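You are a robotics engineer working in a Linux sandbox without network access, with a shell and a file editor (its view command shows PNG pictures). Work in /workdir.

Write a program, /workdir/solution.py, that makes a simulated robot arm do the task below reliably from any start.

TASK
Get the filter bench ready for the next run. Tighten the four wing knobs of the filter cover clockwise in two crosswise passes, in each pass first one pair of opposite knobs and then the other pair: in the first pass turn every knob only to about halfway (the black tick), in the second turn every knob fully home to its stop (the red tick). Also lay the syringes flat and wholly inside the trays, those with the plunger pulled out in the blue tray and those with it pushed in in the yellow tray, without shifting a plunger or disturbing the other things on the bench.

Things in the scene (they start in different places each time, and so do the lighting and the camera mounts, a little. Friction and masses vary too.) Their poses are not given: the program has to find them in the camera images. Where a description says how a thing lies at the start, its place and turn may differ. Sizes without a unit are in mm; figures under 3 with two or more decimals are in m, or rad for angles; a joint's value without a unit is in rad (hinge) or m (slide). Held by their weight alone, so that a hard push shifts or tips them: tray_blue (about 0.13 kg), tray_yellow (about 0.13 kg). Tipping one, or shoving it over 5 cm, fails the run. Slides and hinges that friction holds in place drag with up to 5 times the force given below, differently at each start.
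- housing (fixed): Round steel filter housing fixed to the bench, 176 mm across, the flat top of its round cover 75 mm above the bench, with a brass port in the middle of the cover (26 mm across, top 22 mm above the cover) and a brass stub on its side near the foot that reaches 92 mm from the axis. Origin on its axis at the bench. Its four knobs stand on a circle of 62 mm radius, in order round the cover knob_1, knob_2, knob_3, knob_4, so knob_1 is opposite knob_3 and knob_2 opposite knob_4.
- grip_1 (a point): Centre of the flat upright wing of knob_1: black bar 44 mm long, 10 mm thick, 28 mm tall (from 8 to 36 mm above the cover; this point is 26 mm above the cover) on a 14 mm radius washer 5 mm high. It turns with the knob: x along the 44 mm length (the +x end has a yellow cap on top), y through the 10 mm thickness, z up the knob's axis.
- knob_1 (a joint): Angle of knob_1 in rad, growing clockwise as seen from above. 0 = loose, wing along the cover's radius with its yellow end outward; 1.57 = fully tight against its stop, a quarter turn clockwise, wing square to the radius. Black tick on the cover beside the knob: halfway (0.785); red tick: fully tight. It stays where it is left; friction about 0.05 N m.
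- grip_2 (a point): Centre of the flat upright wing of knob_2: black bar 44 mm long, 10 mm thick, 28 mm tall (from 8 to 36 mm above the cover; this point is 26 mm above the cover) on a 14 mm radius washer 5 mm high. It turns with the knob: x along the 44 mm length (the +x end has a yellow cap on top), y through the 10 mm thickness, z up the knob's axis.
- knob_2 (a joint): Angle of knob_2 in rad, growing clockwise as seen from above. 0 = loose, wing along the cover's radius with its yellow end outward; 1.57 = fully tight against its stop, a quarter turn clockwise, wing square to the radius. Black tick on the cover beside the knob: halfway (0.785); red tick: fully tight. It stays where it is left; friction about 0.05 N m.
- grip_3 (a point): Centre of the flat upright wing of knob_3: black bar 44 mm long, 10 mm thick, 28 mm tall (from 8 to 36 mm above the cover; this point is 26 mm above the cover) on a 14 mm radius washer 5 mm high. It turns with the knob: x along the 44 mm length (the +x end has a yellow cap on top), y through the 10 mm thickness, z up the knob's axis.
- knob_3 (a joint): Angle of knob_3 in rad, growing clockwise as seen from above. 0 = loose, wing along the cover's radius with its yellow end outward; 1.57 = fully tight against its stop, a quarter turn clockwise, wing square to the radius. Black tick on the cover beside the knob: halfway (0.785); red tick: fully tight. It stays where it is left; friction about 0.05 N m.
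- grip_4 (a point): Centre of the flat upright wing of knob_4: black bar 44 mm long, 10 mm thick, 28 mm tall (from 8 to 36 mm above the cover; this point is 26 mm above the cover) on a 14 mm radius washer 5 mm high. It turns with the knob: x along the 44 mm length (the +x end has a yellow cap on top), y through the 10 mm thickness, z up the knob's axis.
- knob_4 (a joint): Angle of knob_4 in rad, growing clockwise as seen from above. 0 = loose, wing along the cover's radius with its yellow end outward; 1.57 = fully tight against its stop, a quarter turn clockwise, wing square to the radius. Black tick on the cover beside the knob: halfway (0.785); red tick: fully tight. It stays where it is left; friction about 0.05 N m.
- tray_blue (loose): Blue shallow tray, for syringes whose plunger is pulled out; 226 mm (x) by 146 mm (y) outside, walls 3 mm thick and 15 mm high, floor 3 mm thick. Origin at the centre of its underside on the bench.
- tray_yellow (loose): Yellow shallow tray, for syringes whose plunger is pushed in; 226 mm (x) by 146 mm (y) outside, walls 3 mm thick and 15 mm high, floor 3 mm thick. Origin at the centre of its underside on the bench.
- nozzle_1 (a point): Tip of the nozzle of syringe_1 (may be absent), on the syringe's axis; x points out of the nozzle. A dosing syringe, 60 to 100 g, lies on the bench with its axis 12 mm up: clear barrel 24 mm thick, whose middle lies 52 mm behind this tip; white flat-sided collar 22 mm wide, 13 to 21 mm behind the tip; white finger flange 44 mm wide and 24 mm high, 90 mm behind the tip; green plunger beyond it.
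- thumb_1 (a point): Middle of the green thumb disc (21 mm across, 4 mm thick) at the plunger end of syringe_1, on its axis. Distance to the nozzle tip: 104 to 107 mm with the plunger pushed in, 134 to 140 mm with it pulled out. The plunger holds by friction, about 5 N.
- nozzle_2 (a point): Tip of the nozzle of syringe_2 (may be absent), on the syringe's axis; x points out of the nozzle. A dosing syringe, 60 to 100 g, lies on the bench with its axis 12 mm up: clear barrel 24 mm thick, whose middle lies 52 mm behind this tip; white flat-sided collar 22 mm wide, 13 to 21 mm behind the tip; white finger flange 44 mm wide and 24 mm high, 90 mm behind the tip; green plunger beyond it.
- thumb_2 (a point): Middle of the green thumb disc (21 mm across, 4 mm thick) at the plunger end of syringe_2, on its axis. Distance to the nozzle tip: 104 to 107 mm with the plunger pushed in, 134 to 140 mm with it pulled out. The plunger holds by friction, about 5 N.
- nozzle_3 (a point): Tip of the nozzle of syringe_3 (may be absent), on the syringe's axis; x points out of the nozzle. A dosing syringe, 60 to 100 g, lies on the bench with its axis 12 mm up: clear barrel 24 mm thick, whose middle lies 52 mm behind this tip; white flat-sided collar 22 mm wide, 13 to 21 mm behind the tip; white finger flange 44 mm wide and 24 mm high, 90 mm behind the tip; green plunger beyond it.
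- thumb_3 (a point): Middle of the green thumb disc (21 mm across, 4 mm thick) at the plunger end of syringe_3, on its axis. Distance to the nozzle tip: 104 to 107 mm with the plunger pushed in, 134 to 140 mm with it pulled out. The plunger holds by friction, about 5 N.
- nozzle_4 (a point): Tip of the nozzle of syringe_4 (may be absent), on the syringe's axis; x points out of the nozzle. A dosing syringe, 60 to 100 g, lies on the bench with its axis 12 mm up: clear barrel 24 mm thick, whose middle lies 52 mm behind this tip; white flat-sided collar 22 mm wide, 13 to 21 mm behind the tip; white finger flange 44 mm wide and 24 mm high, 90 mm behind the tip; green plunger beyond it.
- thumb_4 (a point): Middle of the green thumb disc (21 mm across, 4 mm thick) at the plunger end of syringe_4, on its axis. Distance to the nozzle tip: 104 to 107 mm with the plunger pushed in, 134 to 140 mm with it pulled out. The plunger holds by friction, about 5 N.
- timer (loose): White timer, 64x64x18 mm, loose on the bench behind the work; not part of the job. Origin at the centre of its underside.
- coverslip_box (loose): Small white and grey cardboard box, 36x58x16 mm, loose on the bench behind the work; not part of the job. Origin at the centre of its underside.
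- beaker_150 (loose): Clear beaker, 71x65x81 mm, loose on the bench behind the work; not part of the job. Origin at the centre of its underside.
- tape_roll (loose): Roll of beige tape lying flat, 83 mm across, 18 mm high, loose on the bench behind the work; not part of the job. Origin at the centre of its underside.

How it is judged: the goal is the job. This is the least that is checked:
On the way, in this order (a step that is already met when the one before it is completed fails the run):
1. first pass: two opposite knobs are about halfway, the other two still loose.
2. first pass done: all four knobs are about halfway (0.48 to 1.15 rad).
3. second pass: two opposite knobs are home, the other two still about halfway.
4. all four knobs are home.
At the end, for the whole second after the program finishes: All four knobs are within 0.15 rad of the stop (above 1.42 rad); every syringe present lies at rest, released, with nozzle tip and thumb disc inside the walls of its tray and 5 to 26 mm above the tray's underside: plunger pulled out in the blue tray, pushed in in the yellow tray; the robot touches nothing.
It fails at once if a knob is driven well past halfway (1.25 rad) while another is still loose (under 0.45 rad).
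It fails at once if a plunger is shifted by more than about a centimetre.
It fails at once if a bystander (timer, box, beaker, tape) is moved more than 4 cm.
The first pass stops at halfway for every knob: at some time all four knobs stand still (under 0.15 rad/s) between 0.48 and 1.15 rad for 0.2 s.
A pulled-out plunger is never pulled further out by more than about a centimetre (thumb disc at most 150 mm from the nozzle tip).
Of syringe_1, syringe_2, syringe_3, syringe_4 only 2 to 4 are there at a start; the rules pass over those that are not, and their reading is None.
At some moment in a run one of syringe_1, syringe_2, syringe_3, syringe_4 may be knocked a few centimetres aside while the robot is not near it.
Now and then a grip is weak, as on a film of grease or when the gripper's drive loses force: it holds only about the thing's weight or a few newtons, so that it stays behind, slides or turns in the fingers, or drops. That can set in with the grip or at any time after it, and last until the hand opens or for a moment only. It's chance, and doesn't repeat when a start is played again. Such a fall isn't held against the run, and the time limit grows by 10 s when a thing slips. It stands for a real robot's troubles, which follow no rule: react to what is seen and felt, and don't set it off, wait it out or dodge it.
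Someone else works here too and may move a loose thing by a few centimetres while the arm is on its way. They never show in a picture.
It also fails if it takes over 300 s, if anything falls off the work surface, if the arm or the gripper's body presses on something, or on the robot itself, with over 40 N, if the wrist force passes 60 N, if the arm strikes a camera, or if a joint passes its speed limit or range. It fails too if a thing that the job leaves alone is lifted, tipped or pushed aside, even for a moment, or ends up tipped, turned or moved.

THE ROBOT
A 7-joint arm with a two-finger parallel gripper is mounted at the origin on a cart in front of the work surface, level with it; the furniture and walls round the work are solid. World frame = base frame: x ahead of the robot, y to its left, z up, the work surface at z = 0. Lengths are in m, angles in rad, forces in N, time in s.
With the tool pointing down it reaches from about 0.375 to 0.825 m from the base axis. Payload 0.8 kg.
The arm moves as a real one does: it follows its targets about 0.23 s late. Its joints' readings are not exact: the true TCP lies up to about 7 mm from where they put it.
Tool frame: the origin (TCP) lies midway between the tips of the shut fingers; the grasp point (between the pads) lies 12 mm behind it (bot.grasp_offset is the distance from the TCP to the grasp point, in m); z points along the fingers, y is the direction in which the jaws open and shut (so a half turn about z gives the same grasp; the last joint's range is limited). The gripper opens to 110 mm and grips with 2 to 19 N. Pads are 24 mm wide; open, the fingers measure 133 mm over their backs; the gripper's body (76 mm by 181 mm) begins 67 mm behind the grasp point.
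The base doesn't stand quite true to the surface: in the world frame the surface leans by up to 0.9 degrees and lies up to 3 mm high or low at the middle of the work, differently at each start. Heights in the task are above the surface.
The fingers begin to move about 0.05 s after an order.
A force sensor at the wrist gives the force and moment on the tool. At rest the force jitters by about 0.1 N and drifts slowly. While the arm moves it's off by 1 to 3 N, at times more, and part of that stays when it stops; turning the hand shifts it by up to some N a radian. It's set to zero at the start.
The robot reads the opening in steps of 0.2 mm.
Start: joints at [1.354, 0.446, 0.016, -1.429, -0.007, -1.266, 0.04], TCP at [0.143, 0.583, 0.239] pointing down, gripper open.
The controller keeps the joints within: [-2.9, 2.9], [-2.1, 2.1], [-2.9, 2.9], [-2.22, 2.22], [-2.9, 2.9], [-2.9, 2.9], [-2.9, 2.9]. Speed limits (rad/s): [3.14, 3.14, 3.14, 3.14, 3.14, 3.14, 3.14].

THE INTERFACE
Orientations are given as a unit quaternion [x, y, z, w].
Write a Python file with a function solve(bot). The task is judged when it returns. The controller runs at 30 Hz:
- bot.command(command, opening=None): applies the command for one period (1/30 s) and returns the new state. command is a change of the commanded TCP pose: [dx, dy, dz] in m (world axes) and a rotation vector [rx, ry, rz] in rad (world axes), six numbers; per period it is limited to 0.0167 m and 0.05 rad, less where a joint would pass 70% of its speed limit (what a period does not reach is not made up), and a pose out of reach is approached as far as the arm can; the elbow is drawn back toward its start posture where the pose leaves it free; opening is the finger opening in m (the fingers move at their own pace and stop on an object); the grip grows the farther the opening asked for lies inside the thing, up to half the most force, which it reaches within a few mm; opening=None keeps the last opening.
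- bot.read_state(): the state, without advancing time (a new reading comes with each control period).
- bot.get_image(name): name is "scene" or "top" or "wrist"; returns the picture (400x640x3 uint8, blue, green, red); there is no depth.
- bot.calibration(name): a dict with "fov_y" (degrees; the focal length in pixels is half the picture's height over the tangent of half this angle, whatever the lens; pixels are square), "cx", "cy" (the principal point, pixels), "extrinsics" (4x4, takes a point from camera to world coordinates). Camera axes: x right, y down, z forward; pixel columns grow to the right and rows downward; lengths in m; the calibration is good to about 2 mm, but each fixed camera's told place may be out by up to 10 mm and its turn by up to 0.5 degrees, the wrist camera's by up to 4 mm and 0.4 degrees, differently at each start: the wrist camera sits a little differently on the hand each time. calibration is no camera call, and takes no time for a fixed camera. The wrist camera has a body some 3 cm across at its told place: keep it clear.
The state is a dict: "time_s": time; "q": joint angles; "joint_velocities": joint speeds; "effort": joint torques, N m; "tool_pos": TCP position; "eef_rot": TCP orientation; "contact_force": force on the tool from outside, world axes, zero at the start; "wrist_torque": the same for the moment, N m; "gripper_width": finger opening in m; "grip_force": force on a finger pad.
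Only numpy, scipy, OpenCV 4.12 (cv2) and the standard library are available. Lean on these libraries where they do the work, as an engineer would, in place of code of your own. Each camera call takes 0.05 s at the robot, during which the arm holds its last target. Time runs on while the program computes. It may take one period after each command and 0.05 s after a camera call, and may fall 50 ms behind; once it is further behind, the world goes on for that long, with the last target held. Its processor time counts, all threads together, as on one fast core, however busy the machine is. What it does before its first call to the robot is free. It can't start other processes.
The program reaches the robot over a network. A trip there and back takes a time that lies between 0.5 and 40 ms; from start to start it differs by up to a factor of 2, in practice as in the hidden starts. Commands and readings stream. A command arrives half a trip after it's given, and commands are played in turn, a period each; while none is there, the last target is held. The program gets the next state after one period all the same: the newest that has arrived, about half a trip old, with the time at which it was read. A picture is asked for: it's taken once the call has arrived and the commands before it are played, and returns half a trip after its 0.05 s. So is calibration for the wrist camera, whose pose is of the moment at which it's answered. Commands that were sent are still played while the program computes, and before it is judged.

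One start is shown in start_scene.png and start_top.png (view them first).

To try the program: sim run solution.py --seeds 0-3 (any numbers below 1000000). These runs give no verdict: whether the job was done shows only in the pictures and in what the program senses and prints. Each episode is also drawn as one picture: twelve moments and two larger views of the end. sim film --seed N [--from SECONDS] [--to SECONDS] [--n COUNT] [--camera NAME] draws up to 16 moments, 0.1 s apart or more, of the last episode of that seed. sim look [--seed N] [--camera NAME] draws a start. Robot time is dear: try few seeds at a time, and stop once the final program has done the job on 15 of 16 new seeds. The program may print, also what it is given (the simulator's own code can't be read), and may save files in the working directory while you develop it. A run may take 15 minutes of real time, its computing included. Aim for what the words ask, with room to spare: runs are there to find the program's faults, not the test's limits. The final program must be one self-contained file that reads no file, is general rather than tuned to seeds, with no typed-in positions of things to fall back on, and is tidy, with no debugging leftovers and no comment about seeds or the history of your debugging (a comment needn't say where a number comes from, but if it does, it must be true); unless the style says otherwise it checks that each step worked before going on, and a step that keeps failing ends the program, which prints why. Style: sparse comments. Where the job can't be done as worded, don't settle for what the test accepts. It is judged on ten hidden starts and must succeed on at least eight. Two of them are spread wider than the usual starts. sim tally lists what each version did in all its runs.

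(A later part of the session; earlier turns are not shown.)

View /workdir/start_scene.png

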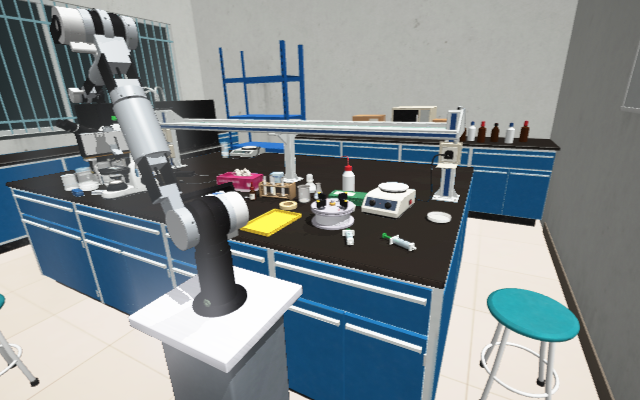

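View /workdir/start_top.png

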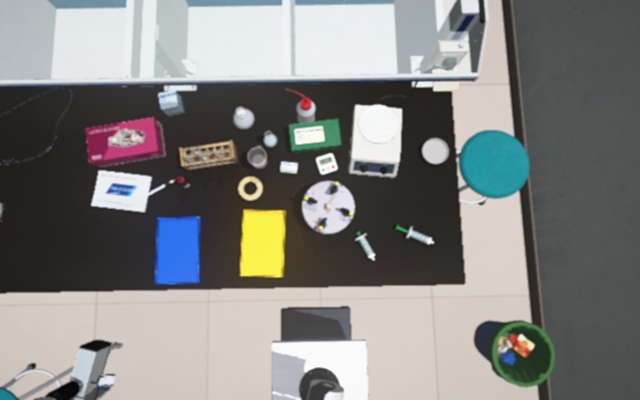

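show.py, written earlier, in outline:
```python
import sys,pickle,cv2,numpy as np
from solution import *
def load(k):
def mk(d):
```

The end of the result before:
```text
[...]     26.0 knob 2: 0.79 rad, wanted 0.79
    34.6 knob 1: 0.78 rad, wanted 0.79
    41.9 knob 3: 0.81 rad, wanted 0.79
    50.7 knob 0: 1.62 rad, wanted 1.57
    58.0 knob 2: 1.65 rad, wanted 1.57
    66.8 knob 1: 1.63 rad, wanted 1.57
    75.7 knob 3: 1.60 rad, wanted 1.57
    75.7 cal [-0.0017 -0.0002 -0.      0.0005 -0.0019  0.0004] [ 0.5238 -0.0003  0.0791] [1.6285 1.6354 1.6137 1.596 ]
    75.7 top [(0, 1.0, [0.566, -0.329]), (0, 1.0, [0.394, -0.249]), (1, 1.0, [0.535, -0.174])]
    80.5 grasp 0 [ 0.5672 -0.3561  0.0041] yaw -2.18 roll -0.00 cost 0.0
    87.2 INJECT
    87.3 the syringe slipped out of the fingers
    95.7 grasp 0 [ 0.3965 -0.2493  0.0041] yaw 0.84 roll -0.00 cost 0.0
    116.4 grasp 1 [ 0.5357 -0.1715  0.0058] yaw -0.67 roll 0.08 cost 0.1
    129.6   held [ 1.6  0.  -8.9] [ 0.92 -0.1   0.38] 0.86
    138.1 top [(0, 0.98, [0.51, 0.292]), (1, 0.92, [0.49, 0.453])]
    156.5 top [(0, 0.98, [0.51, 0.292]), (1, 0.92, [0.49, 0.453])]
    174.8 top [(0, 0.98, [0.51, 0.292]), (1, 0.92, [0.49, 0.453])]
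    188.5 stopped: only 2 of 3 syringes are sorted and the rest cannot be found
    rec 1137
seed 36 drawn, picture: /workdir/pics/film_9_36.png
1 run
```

```bash
cd /workdir; python3 - <<'E'
from show import *
np.set_printoptions(precision=4,suppress=True,linewidth=170)
r=load('21131');L=np.array(r['log'])
for l in L[(L[:,0]>83.9)&(L[:,0]<86)][::2]: print(l[0].round(2),l[3].round(4),l[8].round(4),l[9:12].round(1),l[15]*1e3,l[16].round(2))
E
python3 show.py 1137 86 156
```

View /workdir/m.png

```text
83.91 0.0059 0.0095 [ 3.5 -5.8  0.7] 34.068 0.0
83.98 0.0051 0.0087 [ 3.5 -5.5  0.3] 34.068 0.0
84.04 0.0043 0.0079 [ 3.8 -4.5  0.4] 34.068 0.0
84.11 0.0035 0.0072 [ 2.7 -3.9  4.5] 34.068 2.38
84.18 0.012 0.0072 [ 1.5 -3.4  6.4] 34.068 3.11
84.24 0.0079 0.0072 [ 0.8 -3.6  6.9] 33.901 3.46
84.31 0.0086 0.0072 [ 2.2 -4.   6.4] 34.068 3.1
84.38 0.0087 0.0072 [ 2.8 -4.4  6.2] 34.068 3.0
84.44 0.0087 0.0072 [ 7.3 -3.4  3.7] 33.065999999999995 2.0
84.51 0.0087 0.0072 [ 7.3 -4.1  4.8] 26.218999999999998 2.4
84.58 0.0087 0.0072 [ 7.4 -5.1  4.2] 23.714 10.06
84.64 0.0093 0.0072 [ 7.  -5.1  2.7] 23.714 9.74
84.71 0.0134 0.0073 [ 5.4 -4.8  0.7] 23.714 9.57
84.78 0.02 0.0075 [ 4.2 -5.6 -1. ] 23.714 7.55
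84.84 0.0275 0.0087 [ 3.6 -5.5 -0.4] 23.714 7.41
84.91 0.034 0.0119 [ 4.2 -5.4 -1.3] 23.714 7.4
84.98 0.0381 0.0166 [ 5.3 -5.4 -0.9] 23.714 7.4
85.04 0.0387 0.0221 [ 4.5 -5.3 -0.9] 23.714 7.4
85.11 0.0387 0.0277 [ 3.4 -4.8 -0.5] 23.714 7.4
85.21 0.0387 0.0346 [ 4.2 -4.5  0.6] 8.015999999999998 0.0
85.28 0.0387 0.0369 [ 3.3 -5.4  0.2] 2.0039999999999996 0.0
85.34 0.0387 0.0379 [ 3.5 -5.6 -0.1] 0.5009999999999999 0.0
85.41 0.0387 0.0384 [ 3.7 -5.5 -0.2] 0.5009999999999999 0.0
85.48 0.0387 0.0387 [ 3.5 -5.3 -0.2] 0.5009999999999999 0.0
85.54 0.0387 0.0389 [ 3.4 -5.4 -0.1] 0.5009999999999999 0.0
85.61 0.0387 0.0391 [ 3.4 -5.3 -0.3] 4.342 0.0
85.68 0.0387 0.0392 [ 3.7 -5.6  0.1] 12.024 0.0
85.74 0.0387 0.0393 [ 3.7 -5.2 -0.3] 15.03 0.0
85.81 0.0387 0.0393 [ 3.7 -5.   0.1] 15.698 0.0
85.88 0.0387 0.0394 [ 3.7 -5.6  0.2] 15.865 0.0
85.94 0.0404 0.0394 [ 3.7 -5.   0.1] 16.031999999999996 0.0
```

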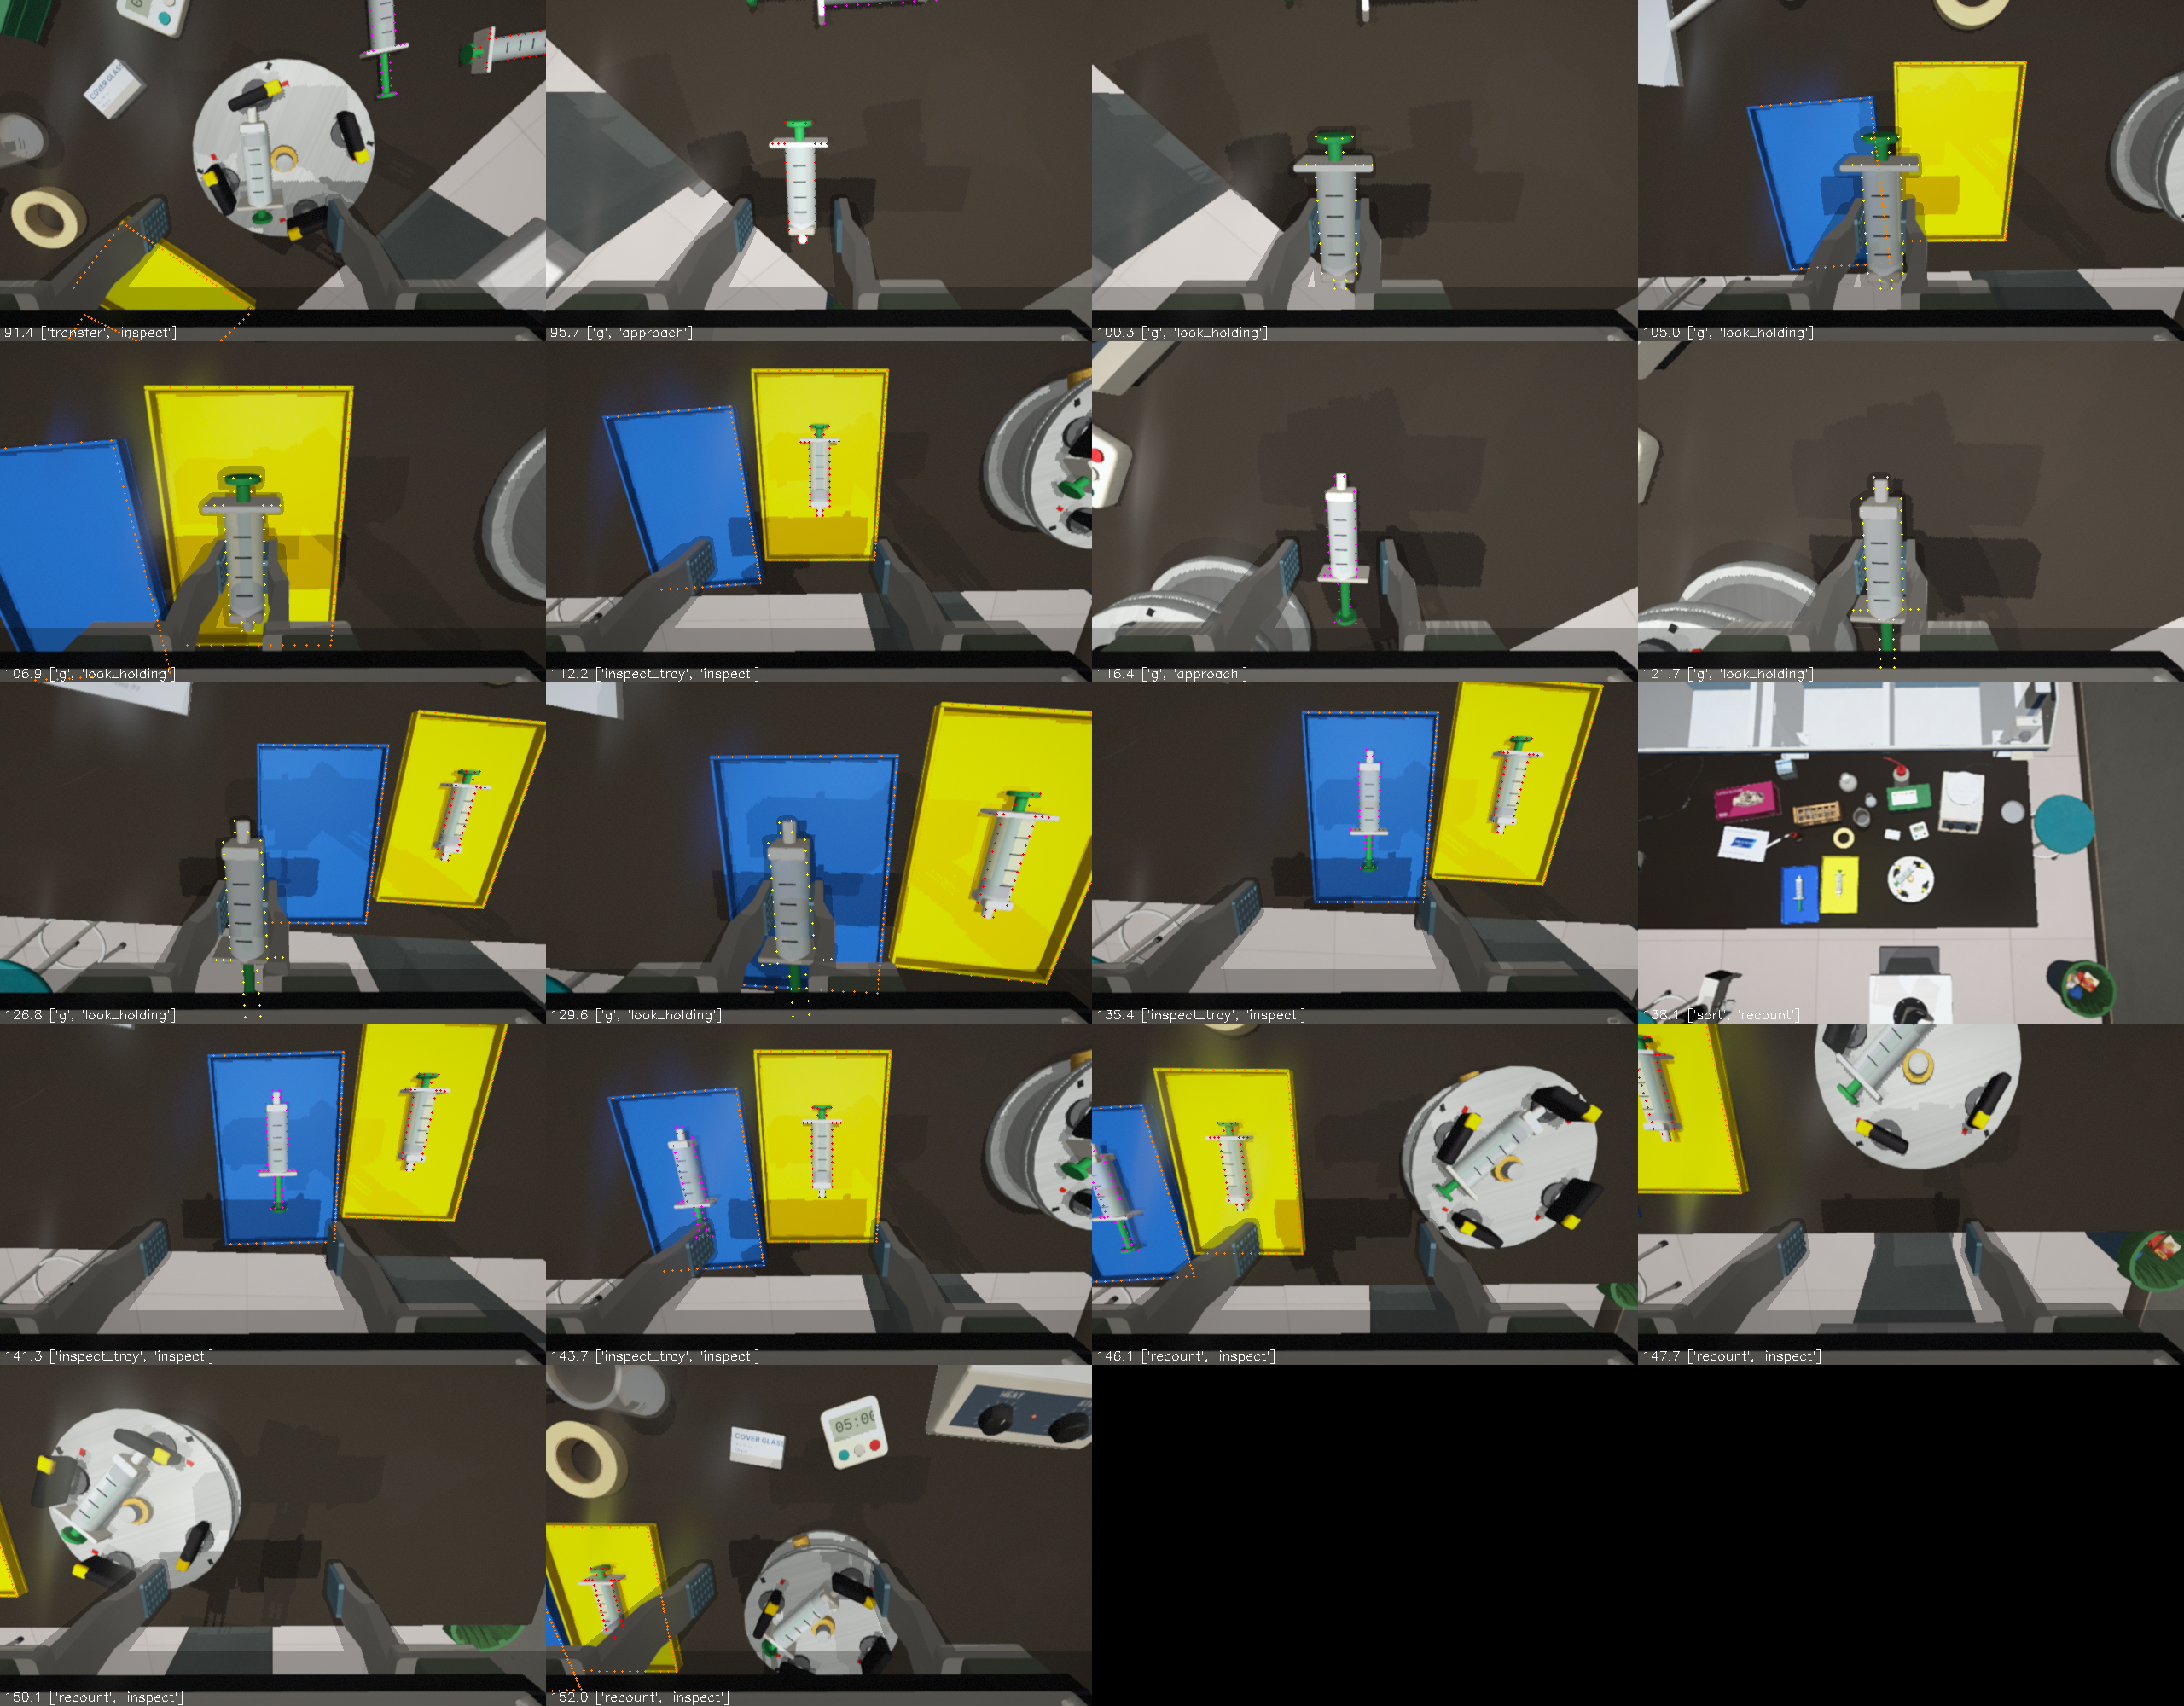

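```bash
cd /workdir; python3 - <<'E'
from show import *
r=load('1137');o=[]
def tint(im):
    b,g,rr=cv2.split(cv2.GaussianBlur(im.astype(np.float32),(0,0),1.))
    return cv2.cvtColor((((g+b)/2-rr)*6+80).clip(0,255).astype(np.uint8),8),cv2.cvtColor(((g-(rr+b)/2)*12+80).clip(0,255).astype(np.uint8),8)
ds=[d for d in r['views'] if round(d['t'],1) in (91.4,146.1,150.1)]+[load('21131')['views'][5]]
cv2.imwrite('m.png',np.vstack([np.hstack([d['im'],*tint(d['im'])]) for d in ds]))
E
```

View /workdir/m.png

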